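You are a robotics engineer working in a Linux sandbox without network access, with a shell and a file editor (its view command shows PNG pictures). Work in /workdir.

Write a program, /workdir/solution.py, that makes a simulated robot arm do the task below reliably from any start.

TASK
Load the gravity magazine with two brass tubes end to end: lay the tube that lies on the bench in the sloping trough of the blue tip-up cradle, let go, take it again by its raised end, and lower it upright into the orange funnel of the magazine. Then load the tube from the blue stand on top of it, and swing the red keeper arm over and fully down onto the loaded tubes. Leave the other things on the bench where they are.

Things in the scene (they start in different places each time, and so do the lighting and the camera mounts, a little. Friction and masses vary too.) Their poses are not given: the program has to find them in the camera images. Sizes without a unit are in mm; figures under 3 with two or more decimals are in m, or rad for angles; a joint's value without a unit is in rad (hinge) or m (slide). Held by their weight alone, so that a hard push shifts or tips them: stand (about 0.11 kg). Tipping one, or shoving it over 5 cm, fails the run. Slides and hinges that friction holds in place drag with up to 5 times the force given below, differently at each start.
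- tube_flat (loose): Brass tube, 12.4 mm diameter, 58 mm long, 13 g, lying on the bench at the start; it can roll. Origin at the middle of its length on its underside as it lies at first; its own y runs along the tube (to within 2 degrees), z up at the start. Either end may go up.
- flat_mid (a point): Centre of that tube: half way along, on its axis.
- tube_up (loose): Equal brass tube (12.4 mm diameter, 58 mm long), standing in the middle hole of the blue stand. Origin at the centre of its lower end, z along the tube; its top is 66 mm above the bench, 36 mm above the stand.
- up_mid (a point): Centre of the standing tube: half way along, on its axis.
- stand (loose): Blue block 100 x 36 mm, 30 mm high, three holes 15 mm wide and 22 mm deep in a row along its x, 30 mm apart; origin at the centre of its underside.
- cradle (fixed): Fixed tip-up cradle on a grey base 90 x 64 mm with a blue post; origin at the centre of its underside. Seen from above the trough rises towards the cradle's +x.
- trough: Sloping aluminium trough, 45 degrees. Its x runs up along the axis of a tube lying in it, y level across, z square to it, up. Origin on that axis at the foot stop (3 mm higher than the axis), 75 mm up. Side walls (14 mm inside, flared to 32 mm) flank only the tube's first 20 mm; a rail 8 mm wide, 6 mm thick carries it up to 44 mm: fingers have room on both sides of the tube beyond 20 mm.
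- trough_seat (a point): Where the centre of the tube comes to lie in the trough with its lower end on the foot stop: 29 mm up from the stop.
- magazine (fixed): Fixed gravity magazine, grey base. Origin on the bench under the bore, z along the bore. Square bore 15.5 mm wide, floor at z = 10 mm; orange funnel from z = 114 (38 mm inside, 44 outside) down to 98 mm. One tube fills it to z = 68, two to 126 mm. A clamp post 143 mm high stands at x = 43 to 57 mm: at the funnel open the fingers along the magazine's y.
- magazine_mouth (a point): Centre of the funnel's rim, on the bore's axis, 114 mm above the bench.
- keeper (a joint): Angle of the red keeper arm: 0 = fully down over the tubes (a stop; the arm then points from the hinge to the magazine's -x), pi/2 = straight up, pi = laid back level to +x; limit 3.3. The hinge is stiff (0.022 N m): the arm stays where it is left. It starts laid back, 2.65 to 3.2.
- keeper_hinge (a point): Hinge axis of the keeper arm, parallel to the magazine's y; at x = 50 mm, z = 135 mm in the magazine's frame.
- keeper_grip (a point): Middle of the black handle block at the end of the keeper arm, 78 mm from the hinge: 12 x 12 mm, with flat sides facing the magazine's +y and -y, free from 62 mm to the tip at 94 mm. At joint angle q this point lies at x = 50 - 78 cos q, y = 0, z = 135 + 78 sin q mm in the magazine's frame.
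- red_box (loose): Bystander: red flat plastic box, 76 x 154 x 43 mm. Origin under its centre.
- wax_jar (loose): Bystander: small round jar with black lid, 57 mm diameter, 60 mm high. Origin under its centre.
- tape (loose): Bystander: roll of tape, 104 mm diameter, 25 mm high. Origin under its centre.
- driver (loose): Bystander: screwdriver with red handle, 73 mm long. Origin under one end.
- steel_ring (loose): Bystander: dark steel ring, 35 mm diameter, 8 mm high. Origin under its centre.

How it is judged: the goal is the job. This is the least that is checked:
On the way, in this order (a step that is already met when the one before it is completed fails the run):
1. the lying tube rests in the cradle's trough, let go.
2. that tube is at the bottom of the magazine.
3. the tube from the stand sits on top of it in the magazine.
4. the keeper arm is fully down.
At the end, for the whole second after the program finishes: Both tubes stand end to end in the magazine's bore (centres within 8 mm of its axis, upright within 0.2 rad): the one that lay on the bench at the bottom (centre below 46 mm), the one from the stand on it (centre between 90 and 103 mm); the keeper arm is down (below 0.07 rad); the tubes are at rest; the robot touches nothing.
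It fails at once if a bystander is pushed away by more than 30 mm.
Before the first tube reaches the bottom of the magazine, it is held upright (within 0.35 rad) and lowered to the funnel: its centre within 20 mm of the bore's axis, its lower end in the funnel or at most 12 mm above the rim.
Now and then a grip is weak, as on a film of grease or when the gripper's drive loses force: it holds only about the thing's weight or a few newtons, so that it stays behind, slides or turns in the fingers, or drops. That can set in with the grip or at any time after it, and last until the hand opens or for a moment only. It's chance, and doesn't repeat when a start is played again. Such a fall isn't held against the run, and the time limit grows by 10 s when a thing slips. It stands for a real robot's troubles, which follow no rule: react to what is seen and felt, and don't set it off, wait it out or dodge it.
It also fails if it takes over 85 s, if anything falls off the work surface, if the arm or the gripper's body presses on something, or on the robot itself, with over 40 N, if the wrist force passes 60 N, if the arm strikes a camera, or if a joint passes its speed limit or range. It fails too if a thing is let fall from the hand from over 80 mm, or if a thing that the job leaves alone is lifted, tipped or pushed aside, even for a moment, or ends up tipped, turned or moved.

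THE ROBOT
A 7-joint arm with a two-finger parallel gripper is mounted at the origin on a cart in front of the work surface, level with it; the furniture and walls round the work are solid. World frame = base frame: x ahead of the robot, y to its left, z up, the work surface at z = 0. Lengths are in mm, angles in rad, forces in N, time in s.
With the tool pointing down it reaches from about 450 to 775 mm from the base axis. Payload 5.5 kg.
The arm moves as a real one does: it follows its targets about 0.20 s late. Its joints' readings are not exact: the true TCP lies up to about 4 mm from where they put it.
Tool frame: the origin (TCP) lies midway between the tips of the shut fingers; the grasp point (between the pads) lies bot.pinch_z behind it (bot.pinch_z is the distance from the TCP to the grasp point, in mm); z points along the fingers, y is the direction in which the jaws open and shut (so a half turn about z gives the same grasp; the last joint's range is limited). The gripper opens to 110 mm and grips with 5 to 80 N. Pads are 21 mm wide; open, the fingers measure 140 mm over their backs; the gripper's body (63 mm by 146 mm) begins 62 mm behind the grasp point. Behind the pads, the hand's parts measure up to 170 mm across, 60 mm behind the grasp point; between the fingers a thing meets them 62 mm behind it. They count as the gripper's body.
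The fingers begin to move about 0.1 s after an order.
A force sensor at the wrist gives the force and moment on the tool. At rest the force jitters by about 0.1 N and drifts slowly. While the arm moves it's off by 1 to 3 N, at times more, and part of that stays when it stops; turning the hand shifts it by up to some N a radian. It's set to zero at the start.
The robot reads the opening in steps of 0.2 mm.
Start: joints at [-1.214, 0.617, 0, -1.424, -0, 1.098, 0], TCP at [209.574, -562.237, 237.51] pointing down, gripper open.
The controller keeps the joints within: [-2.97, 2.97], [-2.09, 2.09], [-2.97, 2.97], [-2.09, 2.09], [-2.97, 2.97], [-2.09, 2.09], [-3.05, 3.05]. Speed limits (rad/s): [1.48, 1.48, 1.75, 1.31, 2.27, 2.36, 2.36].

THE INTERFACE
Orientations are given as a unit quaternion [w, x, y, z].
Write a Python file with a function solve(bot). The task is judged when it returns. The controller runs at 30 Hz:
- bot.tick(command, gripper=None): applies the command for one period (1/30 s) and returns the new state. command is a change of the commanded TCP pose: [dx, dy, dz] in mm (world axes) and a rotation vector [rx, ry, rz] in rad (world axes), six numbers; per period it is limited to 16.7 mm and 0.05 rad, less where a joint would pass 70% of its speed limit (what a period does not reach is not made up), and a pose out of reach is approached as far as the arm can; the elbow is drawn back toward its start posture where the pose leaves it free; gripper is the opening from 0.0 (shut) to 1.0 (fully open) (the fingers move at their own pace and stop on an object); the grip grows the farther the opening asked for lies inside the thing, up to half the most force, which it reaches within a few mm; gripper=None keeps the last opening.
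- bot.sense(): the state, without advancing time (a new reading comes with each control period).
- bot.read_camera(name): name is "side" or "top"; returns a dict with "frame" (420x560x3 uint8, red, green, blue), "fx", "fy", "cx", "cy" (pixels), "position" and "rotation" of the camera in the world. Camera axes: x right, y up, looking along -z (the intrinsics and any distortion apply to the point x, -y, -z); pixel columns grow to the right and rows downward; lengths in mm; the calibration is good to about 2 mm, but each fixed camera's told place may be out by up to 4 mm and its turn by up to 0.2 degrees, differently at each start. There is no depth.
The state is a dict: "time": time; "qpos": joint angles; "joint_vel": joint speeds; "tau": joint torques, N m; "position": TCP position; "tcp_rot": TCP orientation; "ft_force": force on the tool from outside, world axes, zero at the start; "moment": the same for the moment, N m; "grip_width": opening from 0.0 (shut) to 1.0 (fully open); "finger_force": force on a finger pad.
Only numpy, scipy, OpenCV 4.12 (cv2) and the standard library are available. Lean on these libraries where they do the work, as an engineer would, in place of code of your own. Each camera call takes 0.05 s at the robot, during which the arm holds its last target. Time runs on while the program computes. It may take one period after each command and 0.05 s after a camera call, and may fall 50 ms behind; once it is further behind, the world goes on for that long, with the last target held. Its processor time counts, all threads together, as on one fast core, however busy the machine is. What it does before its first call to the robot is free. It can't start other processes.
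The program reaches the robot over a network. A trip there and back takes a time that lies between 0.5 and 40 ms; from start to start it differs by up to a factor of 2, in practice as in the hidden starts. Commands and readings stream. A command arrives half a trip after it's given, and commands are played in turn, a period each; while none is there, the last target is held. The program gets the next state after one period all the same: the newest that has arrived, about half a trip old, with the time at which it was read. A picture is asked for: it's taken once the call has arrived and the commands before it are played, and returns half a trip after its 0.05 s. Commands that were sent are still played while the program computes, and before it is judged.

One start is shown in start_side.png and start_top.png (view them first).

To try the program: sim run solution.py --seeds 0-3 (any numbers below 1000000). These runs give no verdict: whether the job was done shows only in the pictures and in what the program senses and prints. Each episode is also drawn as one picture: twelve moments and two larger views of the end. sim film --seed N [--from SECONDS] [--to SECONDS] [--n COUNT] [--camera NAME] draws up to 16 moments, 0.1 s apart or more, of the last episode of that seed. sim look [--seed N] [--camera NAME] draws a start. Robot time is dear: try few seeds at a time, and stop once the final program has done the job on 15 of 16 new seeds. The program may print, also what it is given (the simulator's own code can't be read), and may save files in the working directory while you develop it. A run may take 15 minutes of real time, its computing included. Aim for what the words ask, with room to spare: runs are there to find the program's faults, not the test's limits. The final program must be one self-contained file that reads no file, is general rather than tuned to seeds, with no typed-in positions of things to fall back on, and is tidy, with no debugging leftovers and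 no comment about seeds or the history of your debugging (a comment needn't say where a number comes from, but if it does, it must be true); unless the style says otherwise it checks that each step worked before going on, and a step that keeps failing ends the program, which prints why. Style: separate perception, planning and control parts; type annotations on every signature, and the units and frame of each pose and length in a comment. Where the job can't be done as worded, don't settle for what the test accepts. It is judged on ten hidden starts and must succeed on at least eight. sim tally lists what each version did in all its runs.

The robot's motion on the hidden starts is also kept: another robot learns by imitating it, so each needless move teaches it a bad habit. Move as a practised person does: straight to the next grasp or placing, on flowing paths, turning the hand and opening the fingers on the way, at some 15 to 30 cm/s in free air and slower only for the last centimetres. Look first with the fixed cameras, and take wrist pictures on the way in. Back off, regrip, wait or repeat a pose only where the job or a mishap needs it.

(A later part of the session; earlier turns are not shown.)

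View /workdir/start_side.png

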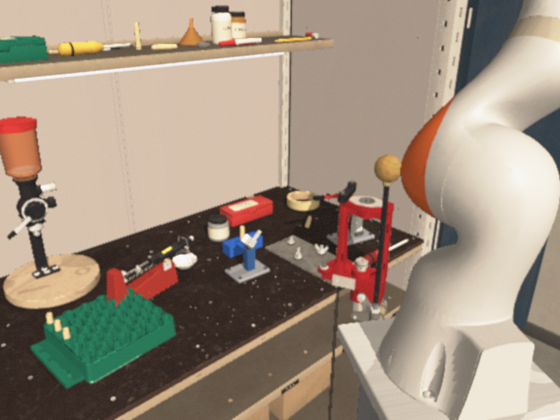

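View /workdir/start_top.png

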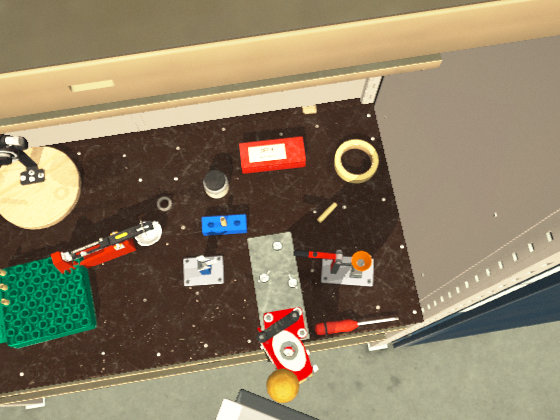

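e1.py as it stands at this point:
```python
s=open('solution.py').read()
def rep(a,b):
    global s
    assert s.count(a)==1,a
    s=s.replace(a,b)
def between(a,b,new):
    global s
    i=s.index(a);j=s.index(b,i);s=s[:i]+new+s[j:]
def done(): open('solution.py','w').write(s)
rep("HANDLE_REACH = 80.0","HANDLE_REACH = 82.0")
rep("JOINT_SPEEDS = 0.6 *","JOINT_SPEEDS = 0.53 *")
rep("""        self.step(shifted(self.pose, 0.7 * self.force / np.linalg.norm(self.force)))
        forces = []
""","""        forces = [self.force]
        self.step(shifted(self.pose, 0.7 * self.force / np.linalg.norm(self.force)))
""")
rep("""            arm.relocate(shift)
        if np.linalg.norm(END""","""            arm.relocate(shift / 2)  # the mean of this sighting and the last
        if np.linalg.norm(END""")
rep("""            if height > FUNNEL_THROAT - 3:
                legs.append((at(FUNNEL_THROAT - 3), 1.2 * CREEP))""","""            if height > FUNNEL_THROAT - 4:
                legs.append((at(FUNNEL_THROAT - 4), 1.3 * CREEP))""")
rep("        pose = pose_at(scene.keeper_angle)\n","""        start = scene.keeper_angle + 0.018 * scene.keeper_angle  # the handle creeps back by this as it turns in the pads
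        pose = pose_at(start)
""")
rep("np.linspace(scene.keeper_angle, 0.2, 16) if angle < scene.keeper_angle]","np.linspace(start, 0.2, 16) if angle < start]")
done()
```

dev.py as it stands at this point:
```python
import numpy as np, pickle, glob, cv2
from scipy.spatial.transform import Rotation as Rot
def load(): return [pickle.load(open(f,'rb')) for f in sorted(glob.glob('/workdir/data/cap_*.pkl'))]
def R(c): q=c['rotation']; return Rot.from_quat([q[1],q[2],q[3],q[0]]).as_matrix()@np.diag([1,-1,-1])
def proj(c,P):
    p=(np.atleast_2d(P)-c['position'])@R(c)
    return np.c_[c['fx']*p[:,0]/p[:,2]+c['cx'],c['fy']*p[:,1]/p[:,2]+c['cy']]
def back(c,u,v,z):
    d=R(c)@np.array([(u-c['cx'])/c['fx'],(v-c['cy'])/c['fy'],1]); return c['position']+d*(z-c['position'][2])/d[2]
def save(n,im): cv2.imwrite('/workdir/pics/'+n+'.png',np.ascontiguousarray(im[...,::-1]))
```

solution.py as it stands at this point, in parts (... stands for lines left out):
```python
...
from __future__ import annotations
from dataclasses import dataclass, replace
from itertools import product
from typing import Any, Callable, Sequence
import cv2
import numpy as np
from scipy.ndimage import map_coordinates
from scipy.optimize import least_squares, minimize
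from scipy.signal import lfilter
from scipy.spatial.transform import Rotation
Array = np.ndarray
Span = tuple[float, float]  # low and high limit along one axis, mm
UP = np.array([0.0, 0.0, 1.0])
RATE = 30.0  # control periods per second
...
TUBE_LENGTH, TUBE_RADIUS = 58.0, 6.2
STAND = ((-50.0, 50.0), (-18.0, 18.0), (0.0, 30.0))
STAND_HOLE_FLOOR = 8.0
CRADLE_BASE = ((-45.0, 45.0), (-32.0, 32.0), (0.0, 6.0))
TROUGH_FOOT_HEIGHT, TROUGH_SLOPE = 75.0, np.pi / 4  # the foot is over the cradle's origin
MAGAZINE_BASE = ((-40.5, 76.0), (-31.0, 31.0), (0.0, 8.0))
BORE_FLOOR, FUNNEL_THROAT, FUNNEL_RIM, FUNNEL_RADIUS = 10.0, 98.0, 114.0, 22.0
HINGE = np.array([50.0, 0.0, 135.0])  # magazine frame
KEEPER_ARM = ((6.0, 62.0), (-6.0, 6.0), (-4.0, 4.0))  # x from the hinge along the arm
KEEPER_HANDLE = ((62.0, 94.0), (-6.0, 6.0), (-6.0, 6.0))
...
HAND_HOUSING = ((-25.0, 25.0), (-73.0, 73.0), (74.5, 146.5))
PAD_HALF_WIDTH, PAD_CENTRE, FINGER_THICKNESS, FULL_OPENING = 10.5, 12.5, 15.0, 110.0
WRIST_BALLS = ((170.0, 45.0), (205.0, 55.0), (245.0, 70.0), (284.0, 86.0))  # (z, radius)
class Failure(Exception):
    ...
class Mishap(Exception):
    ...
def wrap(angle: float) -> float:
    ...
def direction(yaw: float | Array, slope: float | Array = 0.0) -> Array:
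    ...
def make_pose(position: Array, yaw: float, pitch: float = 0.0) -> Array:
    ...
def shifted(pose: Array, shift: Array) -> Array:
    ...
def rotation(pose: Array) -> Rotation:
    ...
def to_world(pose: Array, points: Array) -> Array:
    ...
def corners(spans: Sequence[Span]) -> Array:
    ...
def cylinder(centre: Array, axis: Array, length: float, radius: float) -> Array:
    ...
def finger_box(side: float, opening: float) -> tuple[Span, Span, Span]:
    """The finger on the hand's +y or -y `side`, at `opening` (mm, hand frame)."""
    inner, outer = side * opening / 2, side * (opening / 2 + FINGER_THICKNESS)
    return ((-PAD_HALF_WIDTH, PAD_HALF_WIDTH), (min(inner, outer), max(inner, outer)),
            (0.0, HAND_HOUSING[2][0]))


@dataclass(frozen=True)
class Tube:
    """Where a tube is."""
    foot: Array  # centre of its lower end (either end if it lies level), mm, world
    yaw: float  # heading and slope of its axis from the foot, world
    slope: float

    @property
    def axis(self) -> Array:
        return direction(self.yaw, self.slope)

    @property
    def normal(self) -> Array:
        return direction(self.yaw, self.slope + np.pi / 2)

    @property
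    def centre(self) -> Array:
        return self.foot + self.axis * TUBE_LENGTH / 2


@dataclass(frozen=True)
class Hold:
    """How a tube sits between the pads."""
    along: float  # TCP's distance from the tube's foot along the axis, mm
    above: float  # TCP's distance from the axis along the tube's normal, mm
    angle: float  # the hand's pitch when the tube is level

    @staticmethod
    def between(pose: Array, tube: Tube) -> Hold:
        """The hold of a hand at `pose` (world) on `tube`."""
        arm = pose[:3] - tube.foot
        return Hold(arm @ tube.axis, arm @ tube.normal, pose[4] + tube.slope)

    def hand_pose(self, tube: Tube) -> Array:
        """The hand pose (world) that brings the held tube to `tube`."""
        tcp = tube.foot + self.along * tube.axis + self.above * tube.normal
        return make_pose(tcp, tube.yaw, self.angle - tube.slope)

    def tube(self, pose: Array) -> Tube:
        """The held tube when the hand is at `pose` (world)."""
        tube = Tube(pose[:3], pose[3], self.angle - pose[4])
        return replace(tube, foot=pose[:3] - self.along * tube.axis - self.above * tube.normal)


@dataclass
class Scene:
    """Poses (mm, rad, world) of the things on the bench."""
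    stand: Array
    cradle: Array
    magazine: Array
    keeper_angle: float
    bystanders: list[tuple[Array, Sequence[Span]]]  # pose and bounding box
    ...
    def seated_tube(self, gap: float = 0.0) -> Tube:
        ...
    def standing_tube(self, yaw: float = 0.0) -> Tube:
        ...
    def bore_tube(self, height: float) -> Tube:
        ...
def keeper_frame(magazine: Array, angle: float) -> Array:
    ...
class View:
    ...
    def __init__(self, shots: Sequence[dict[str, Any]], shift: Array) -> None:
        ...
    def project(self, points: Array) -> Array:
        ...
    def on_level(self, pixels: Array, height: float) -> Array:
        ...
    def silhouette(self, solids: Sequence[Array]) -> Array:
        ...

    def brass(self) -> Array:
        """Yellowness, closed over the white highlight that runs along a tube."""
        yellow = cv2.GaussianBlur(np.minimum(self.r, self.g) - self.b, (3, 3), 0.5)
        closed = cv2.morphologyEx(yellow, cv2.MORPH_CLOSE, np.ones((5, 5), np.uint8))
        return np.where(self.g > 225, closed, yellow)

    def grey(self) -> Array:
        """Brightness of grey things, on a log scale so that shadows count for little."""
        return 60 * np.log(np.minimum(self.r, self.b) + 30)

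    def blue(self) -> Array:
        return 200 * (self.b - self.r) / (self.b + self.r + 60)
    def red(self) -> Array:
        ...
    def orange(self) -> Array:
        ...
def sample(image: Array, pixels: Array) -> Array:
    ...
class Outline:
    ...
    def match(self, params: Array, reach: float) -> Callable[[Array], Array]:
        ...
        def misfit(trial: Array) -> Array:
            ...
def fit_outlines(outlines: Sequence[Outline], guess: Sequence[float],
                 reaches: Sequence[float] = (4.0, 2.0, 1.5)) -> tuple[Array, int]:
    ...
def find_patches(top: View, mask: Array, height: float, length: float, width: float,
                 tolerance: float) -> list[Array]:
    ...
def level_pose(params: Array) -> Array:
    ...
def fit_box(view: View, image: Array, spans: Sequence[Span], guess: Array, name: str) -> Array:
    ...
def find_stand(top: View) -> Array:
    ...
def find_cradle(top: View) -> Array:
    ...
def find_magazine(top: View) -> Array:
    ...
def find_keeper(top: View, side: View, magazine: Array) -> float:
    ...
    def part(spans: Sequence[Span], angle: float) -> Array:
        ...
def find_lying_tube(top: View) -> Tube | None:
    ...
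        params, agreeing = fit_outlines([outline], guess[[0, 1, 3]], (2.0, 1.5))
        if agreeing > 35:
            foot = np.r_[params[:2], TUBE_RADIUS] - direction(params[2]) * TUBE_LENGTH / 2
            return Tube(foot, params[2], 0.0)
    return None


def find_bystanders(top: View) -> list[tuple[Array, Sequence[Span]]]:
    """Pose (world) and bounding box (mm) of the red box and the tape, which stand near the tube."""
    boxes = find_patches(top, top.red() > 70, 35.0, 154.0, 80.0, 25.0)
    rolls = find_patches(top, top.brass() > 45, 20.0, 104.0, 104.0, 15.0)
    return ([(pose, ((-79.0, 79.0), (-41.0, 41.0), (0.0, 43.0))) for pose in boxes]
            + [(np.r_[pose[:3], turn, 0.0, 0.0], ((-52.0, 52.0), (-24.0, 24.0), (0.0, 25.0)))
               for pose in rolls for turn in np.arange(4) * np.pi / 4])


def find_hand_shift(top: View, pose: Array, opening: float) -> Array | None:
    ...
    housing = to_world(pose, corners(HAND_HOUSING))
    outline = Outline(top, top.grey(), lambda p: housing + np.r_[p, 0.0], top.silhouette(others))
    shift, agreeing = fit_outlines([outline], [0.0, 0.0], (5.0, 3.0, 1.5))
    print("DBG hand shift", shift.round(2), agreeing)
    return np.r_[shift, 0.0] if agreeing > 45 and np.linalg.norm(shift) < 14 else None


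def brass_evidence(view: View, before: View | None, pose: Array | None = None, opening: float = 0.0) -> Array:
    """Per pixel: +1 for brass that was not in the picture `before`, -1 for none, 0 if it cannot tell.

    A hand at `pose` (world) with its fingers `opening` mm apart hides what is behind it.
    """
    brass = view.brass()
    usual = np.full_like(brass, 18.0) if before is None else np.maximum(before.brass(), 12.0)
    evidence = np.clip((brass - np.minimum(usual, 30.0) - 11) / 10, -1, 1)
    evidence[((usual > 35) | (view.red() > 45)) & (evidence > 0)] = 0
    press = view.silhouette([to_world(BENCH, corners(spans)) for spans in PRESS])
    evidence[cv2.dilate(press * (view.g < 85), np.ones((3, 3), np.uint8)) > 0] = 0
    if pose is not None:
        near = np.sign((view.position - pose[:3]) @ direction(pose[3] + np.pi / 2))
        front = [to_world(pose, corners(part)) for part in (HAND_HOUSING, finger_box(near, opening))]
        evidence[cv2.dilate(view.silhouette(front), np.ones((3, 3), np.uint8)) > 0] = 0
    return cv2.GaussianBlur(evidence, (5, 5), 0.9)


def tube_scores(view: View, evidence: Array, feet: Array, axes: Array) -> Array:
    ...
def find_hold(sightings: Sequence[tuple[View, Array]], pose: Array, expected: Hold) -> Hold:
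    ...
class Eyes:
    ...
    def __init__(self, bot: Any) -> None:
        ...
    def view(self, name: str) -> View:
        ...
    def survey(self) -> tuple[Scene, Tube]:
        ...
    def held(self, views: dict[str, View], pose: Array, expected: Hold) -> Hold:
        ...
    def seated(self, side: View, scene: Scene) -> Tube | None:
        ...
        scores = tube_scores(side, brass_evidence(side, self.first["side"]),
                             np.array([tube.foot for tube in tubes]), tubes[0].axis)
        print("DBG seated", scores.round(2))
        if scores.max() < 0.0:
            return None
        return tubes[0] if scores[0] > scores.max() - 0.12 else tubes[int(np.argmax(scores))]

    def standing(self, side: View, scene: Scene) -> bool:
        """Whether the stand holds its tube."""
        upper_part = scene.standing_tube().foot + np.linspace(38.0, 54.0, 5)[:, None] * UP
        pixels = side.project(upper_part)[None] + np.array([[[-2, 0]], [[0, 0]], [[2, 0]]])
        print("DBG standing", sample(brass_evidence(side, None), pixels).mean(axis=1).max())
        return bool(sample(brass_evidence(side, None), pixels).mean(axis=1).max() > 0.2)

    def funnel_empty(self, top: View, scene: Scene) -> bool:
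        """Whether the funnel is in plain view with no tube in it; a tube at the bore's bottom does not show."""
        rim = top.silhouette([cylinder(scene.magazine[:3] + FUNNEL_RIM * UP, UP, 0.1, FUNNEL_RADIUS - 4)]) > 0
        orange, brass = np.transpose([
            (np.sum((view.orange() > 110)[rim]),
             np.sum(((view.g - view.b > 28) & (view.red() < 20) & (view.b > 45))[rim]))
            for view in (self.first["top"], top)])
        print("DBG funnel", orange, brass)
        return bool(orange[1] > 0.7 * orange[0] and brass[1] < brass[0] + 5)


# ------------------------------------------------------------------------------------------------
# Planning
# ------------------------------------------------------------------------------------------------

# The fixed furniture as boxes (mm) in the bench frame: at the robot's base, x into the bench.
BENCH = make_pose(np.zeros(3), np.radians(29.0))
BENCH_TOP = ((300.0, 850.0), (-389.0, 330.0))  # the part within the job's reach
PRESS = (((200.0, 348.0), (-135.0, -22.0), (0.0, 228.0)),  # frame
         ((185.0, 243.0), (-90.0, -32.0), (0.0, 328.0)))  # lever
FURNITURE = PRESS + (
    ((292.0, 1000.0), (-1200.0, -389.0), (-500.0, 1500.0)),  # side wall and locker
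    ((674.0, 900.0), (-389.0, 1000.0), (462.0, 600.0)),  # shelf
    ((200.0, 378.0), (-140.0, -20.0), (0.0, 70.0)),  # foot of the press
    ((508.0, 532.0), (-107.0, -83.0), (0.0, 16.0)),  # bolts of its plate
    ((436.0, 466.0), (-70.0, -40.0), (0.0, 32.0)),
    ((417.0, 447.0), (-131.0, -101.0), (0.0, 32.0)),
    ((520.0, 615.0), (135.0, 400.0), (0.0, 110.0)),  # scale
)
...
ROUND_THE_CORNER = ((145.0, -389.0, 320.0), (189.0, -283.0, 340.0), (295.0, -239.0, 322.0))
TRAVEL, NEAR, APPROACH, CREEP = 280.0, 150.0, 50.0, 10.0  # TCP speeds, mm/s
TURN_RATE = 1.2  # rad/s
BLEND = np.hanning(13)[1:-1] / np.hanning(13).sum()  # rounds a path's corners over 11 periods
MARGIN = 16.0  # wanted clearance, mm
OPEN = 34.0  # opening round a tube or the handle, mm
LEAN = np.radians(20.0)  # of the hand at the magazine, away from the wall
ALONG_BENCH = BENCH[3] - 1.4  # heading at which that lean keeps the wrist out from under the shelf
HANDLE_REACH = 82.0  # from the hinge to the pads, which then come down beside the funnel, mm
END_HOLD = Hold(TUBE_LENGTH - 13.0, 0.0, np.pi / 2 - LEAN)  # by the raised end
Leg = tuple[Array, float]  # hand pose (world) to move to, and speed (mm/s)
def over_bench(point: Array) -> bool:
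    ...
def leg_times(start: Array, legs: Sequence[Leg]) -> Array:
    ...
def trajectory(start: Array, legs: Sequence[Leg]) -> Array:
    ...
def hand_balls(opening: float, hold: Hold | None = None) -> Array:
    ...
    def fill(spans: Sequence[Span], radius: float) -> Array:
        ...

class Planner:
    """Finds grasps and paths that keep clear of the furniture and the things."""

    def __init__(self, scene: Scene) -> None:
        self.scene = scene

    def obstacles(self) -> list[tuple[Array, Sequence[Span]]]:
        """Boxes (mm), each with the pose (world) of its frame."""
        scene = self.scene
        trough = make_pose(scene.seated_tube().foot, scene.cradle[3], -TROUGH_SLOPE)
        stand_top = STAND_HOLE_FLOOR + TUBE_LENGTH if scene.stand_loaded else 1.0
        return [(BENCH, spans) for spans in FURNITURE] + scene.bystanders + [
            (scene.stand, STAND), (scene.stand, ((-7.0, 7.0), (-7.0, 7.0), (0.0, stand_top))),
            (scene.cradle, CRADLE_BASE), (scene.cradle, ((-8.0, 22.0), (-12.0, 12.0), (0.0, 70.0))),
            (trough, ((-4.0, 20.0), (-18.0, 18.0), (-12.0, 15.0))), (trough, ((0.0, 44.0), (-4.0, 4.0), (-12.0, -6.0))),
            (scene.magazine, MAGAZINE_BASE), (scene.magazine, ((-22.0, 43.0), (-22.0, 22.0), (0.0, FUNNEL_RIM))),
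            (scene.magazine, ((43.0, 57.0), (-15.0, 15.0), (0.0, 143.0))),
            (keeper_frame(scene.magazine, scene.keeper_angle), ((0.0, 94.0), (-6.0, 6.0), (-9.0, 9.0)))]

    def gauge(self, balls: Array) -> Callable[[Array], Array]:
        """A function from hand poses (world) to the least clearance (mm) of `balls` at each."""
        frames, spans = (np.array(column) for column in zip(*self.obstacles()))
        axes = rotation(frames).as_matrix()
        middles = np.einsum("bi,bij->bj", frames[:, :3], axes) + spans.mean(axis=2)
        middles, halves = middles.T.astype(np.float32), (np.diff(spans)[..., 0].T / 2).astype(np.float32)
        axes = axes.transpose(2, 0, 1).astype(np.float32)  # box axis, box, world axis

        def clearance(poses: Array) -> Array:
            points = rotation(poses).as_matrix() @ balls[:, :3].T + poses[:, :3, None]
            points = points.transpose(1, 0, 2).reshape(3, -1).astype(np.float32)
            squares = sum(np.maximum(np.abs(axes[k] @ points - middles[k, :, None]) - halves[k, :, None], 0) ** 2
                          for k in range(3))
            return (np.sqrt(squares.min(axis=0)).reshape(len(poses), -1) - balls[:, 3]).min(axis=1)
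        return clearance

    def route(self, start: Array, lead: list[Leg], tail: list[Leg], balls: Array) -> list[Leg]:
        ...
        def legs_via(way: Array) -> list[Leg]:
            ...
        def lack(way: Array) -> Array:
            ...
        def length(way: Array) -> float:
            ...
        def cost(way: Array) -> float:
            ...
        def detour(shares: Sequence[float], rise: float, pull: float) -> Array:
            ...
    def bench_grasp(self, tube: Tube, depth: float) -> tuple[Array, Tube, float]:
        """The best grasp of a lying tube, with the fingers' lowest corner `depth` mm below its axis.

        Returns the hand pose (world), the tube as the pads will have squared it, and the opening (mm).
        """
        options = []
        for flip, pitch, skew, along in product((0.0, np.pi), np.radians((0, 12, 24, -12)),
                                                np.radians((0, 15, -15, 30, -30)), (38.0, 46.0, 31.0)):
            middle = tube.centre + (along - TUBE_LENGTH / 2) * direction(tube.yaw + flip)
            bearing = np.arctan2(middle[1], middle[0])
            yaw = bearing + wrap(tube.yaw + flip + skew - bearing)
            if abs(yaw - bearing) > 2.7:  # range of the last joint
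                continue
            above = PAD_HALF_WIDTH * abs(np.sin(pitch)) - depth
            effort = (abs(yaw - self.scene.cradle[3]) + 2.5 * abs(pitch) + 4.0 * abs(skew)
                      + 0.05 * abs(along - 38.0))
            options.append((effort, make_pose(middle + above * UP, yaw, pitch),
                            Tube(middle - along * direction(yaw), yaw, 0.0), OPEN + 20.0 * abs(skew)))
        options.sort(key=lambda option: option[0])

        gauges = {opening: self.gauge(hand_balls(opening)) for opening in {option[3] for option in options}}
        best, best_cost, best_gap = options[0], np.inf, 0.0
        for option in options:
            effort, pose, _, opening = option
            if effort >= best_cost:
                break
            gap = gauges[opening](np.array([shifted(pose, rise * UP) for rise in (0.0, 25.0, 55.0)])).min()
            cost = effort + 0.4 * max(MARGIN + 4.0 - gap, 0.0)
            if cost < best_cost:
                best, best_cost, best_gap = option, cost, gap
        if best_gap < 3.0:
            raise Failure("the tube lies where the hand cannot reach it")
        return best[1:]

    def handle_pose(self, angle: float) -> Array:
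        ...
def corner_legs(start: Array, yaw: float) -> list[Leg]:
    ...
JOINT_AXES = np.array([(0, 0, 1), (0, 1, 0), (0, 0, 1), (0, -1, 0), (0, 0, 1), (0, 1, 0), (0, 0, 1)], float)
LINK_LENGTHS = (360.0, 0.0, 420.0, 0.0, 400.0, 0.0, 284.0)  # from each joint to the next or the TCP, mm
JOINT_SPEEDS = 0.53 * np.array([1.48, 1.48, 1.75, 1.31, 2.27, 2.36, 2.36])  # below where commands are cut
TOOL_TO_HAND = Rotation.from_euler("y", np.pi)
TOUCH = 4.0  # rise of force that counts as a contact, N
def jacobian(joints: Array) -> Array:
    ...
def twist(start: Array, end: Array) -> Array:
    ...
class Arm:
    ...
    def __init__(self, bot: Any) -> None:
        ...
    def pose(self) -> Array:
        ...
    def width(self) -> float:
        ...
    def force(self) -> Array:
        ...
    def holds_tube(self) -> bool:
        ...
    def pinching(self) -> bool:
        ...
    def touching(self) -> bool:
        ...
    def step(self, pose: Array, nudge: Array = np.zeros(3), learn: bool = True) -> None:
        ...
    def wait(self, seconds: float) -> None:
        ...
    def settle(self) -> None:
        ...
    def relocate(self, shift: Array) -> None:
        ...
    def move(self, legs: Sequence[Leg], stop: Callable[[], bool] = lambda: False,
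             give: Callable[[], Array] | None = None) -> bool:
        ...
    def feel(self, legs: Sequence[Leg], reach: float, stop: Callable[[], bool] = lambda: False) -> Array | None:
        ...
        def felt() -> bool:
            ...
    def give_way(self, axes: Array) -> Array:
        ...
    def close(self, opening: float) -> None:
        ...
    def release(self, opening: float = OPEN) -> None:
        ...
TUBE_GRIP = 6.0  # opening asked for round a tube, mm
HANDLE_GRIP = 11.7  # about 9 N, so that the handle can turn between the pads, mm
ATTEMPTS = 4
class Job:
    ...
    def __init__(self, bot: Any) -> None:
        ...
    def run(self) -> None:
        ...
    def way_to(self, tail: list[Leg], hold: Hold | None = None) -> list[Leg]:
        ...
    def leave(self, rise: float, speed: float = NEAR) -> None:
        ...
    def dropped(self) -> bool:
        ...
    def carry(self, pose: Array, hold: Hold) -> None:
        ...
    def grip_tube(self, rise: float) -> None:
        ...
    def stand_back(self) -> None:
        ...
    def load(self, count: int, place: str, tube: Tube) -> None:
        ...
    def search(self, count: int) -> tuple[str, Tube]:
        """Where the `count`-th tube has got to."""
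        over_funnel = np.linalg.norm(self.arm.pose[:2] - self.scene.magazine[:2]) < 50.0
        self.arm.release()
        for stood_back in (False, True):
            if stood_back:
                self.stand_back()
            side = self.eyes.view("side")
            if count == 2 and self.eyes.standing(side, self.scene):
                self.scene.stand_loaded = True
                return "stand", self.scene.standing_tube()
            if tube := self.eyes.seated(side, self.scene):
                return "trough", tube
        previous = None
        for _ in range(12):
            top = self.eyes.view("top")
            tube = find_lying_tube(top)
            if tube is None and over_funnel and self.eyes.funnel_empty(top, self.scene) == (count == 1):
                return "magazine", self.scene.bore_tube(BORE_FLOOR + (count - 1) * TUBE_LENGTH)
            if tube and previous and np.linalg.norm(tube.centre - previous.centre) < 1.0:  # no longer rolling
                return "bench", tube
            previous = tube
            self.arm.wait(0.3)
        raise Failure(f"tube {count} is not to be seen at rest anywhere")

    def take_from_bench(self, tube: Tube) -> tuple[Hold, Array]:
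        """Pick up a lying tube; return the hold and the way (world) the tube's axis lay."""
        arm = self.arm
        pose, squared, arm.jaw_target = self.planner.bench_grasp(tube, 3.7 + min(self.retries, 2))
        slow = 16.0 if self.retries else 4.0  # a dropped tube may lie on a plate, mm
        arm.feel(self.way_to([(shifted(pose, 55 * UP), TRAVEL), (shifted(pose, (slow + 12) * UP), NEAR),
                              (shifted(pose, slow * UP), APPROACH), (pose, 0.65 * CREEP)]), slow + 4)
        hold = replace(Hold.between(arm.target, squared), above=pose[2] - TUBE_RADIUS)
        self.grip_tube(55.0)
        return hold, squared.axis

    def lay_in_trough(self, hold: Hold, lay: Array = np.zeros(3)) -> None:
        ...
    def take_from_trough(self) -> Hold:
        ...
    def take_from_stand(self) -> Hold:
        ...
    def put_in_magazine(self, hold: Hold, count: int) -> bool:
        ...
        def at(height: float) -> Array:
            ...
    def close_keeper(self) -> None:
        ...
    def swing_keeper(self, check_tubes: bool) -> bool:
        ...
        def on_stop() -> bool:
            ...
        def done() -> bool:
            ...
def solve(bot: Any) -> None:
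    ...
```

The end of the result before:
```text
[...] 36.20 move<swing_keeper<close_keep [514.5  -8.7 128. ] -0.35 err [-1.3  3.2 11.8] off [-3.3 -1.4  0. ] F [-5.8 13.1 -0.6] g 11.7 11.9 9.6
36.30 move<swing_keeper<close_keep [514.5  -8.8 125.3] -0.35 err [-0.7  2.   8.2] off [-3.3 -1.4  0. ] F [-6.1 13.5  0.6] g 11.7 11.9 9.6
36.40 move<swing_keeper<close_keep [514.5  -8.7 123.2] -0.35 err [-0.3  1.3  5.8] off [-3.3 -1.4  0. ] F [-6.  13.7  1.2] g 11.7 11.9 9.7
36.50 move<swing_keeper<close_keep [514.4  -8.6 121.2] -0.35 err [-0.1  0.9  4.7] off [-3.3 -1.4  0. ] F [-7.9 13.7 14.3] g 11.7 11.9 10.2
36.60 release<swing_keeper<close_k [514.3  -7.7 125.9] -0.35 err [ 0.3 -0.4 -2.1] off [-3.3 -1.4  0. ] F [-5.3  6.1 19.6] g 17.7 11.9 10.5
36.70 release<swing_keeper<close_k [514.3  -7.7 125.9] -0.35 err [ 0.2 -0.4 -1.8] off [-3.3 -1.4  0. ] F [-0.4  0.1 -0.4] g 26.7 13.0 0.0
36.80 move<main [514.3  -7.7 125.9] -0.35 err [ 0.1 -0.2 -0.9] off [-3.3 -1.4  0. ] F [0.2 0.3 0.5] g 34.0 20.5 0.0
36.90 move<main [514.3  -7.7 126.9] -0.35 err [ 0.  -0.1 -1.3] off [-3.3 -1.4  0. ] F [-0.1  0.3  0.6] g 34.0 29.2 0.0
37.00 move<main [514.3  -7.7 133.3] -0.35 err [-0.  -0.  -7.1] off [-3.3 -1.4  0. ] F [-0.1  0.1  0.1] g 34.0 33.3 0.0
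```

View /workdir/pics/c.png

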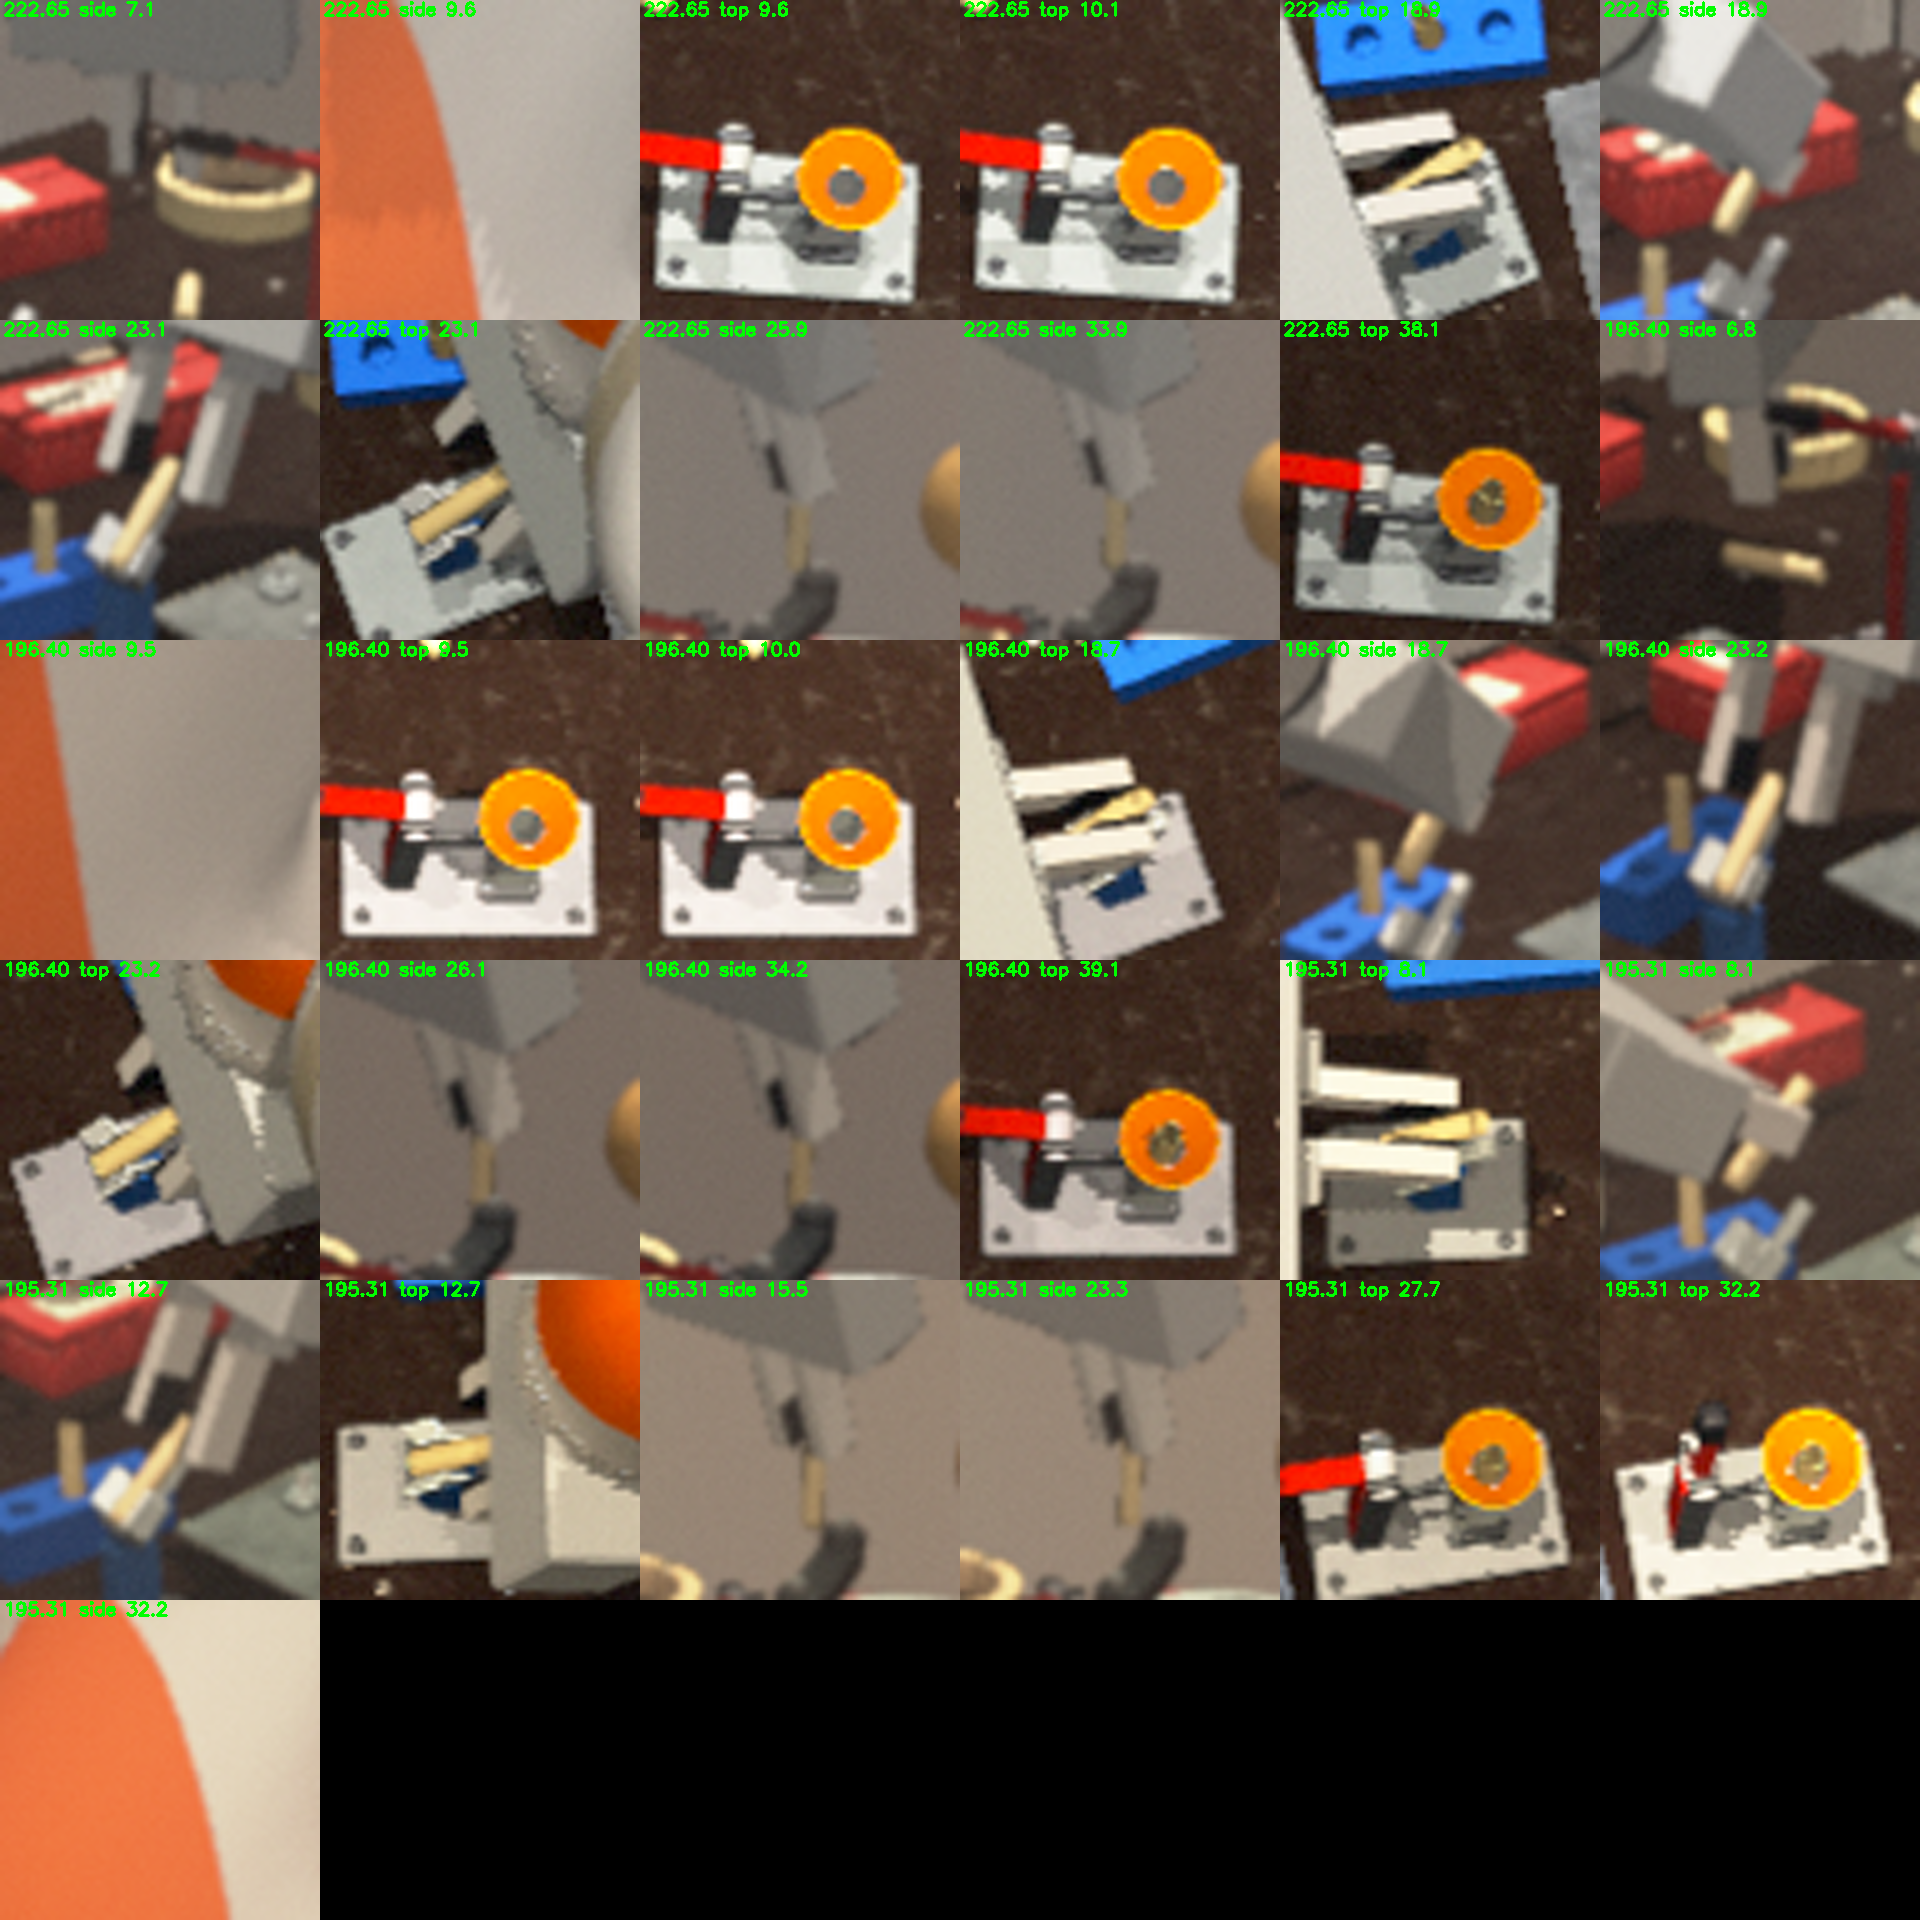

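```bash
cd /workdir; cat ed.py - > e1.py <<'E'
between("    brass = view.brass()\n    usual","    if pose is not None:",'''    brass = view.brass_share()
    usual = np.maximum(before.brass_share(), 10.0)
    evidence = np.clip((brass - np.minimum(usual, 22.0) - 9) / 7, -1, 1)
    evidence[((usual > 29) | (view.red() > 45)) & (evidence > 0)] = 0
    press = view.silhouette([to_world(BENCH, corners(spans)) for spans in PRESS])
    evidence[cv2.dilate(press * (view.g < 85), np.ones((3, 3), np.uint8)) > 0] = 0
''')
rep("before: View | None, pose","before: View, pose")
rep('''    def grey(self)''','''    def brass_share(self) -> Array:
        """Yellowness relative to brightness, the same in light and shade."""
        return 150 * self.brass() / np.clip(self.g + 20, 115, 200)

    def grey(self)''')
between("    def standing(","    def funnel_empty",'''    def standing(self, side: View, scene: Scene) -> bool:
        """Whether the stand still holds its tube."""
        upper_part = scene.standing_tube().foot + np.linspace(42.0, 54.0, 5)[:, None] * UP
        pixels = side.project(upper_part) + np.arange(-2, 3)[:, None, None] * [1, 0]
        then, now = (sample(view.brass_share(), pixels).mean(axis=1).max() for view in (self.first["side"], side))
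        print("DBG standing", then, now)
        return bool(now > 0.7 * then)

    def fallen(self, views: dict[str, View], things: Sequence[Array]) -> Tube | None:
        """A tube that has come to lie on the bench or a plate, perhaps half behind `things` (corners, world)."""
        evidence = {name: brass_evidence(view, self.first[name]) for name, view in views.items()}
        for name, view in views.items():
            evidence[name][(view.silhouette(things) > 0) & (evidence[name] < 0)] = 0
        _, _, sizes, middles = cv2.connectedComponentsWithStats((evidence["top"] > 0.5).astype(np.uint8))
        along, across, yaw, lift = (grid.ravel() for grid in np.meshgrid(
            np.arange(-50.0, -7.0, 2.0), np.arange(-4.0, 5.0, 2.0), np.radians(np.arange(0, 180, 5)), (0.0, 4.0, 8.0)))
        best, best_score = None, 0.6
        for middle in middles[1:][sizes[1:, cv2.CC_STAT_AREA] > 15]:
            point = views["top"].on_level(middle[None], TUBE_RADIUS)[0]
            if not over_bench(point):
                continue
            feet = (point + along[:, None] * direction(yaw) + across[:, None] * direction(yaw + np.pi / 2)
                    + lift[:, None] * UP)
            scores = sum(tube_scores(view, evidence[name], feet, direction(yaw)) for name, view in views.items())
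            k = np.argmax(scores)
            print("DBG fallen", point, scores[k], feet[k], yaw[k])
            if scores[k] > best_score:
                best, best_score = Tube(np.r_[feet[k, :2], TUBE_RADIUS], yaw[k], 0.0), scores[k]
        return best

''')
rep('''            tube = find_lying_tube(top)
            if tube is None and over''','''            tube = find_lying_tube(top) or self.eyes.fallen({"top": top, "side": self.eyes.view("side")}, things)
            if tube is None and over''')
rep('''        previous = None
''','''        things = [to_world(pose, corners(spans)) for pose, spans in self.planner.things() if spans[2][1] != 1.0]
        previous = None
''')
between("    def obstacles(","    def gauge",'''    def tall_things(self) -> list[Box]:
        """The things on the bench, their flat plates apart."""
        scene = self.scene
        trough = make_pose(scene.seated_tube().foot, scene.cradle[3], -TROUGH_SLOPE)
        boxes = scene.bystanders + [
            (scene.stand, STAND),
            (scene.cradle, ((-8.0, 22.0), (-12.0, 12.0), (0.0, 70.0))),  # post
            (trough, ((-4.0, 20.0), (-18.0, 18.0), (-12.0, 15.0))),  # walls
            (trough, ((0.0, 44.0), (-4.0, 4.0), (-12.0, -6.0))),  # rail
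            (scene.magazine, ((-22.0, 43.0), (-22.0, 22.0), (0.0, FUNNEL_RIM))),  # bore and funnel
            (scene.magazine, ((43.0, 57.0), (-15.0, 15.0), (0.0, 143.0))),  # clamp post
            (keeper_frame(scene.magazine, scene.keeper_angle), ((0.0, 94.0), (-6.0, 6.0), (-9.0, 9.0)))]
        if scene.stand_loaded:
            boxes.append((scene.stand, ((-7.0, 7.0), (-7.0, 7.0), (0.0, STAND_HOLE_FLOOR + TUBE_LENGTH))))
        return boxes

''')
rep("        frames, spans = (np.array(column) for column in zip(*self.obstacles()))\n","""        boxes = [(BENCH, spans) for spans in FURNITURE] + self.tall_things()
        frames, spans = (np.array(column) for column in zip(*boxes))
""")
rep("self.planner.things() if spans[2][1] != 1.0]","self.planner.tall_things()]")
rep("\nUP = np","Box = tuple[Array, Sequence[Span]]  # pose (world) of a frame, and a box's extent in that frame\n\nUP = np")
rep("bystanders: list[tuple[Array, Sequence[Span]]]  # pose and bounding box","bystanders: list[Box]")
rep("-> list[tuple[Array, Sequence[Span]]]:\n    \"\"\"Pose (world) and bounding box (mm) of the red box","-> list[Box]:\n    \"\"\"Bounds of the red box")
rep("np.radians((0, 12, 24, -12))","np.radians((0, 12, 24, 36, 48, -12))")
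rep("np.radians((0, 15, -15, 30, -30))","np.radians((0, 15, -15, 30, -30))")
rep("effort = (abs(yaw - self.scene.cradle[3]) + 2.5 * abs(pitch) + 4.0 * abs(skew)","effort = (abs(yaw - self.scene.cradle[3]) + 2.5 * abs(pitch) + 12.0 * max(pitch - 0.42, 0.0) + 4.0 * abs(skew)")
rep("previous.centre) < 1.0:","previous.centre) < 2.5:")
rep("slow = 16.0 if","slow = 12.0 if")
done()
E
python3 e1.py
cat > off3.py <<'E'
from dev import save
from solution import *
import pickle,sys,glob,time
np.set_printoptions(precision=2,suppress=True,linewidth=200)
class B:
    def read_camera(s,n): return s.p[n]
T=[]
for f in sorted(glob.glob('data/run_*.pkl')):
    log,pics,sc,sh=pickle.load(open(f,'rb'));b=B();b.p={n:c for n,c,_,_ in pics[:2]};e=Eyes(b);sc,tb=e.survey();print(f)
    for n,c,p,t in pics[2:]:
        b.p[n]=c;v=e.view(n)
        if n=='side': e.standing(v,sc)
        if '205.06' in f and t>14 and n=='top':
            t0=time.process_time();tb=e.fallen({'top':v,'side':e.view('side')},[to_world(a,corners(s)) for a,s in Planner(sc).tall_things()]);print(tb,time.process_time()-t0);print(Planner(sc).bench_grasp(tb,4))
        if p[2]<230 and (n=='side' or np.linalg.norm(p[:2]-sc.cradle[:2])<60):
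            E=brass_evidence(v,e.first[n],p,12.4);u,w=v.project(p[:3]).astype(int)
            im=np.hstack([c['frame'][w-20:w+30,u-25:u+25],np.repeat((E[w-20:w+30,u-25:u+25,None]*127+128).astype('u1'),3,2)])
            T.append(cv2.resize(im,None,fx=3,fy=3,interpolation=cv2.INTER_NEAREST))
while len(T)%6:T.append(T[0]*0)
save('c',np.vstack([np.hstack(T[i:i+6]) for i in range(0,len(T),6)]))
E
OMP_NUM_THREADS=1 python3 off3.py
```

View /workdir/pics/c.png

```text
data/run_195.31.pkl
DBG standing 37.17153 35.78611
DBG standing 37.17153 37.514915
DBG standing 37.17153 37.884792
DBG standing 37.17153 10.38191
DBG standing 37.17153 12.163744
data/run_196.40.pkl
DBG standing 35.56681 35.684975
DBG standing 35.56681 36.33019
DBG standing 35.56681 36.050236
DBG standing 35.56681 33.775173
DBG standing 35.56681 35.705894
DBG standing 35.56681 9.533497
data/run_205.06.pkl
DBG standing 31.052067 31.815868
DBG standing 31.052067 36.1297
DBG fallen [562.22 125.07   6.2 ] 1.4328711 [572.61 119.07   6.2 ] 2.6179938779914944
DBG fallen [531.25 143.17   6.2 ] 1.4345496 [572.82 119.17   6.2 ] 2.6179938779914944
Tube(foot=array([572.82, 119.17,   6.2 ]), yaw=np.float64(2.6179938779914944), slope=0.0) 0.058736338
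(array([555.5 , 129.17,   6.47,   0.  ,   0.42,   0.  ]), Tube(foot=array([517.5 , 129.17,   6.2 ]), yaw=np.float64(8.881784197001252e-16), slope=0.0), np.float64(44.47197551196598))
DBG fallen [562.22 125.07   6.2 ] 1.4406625 [572.61 119.07   6.2 ] 2.6179938779914944
DBG fallen [531.25 143.17   6.2 ] 1.4409711 [572.82 119.17   6.2 ] 2.6179938779914944
Tube(foot=array([572.82, 119.17,   6.2 ]), yaw=np.float64(2.6179938779914944), slope=0.0) 0.056236648000000056
(array([555.5 , 129.17,   6.47,   0.  ,   0.42,   0.  ]), Tube(foot=array([517.5 , 129.17,   6.2 ]), yaw=np.float64(8.881784197001252e-16), slope=0.0), np.float64(44.47197551196598))
data/run_205.34.pkl
DBG standing 33.572556 34.100395
DBG standing 33.572556 33.620205
DBG standing 33.572556 33.872284
DBG standing 33.572556 7.8033485
data/run_218.58.pkl
data/run_220.83.pkl
DBG standing 32.17165 32.624416
DBG standing 32.17165 32.139015
DBG standing 32.17165 32.35537
DBG standing 32.17165 9.23012
data/run_222.61.pkl
DBG standing 33.76623 34.48909
DBG standing 33.76623 32.585976
DBG standing 33.76623 34.03209
DBG standing 33.76623 8.038421
data/run_222.65.pkl
DBG standing 31.863348 32.262493
DBG standing 31.863348 34.068867
DBG standing 31.863348 32.90868
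DBG standing 31.863348 31.827982
DBG standing 31.863348 32.150913
DBG standing 31.863348 8.015804
```

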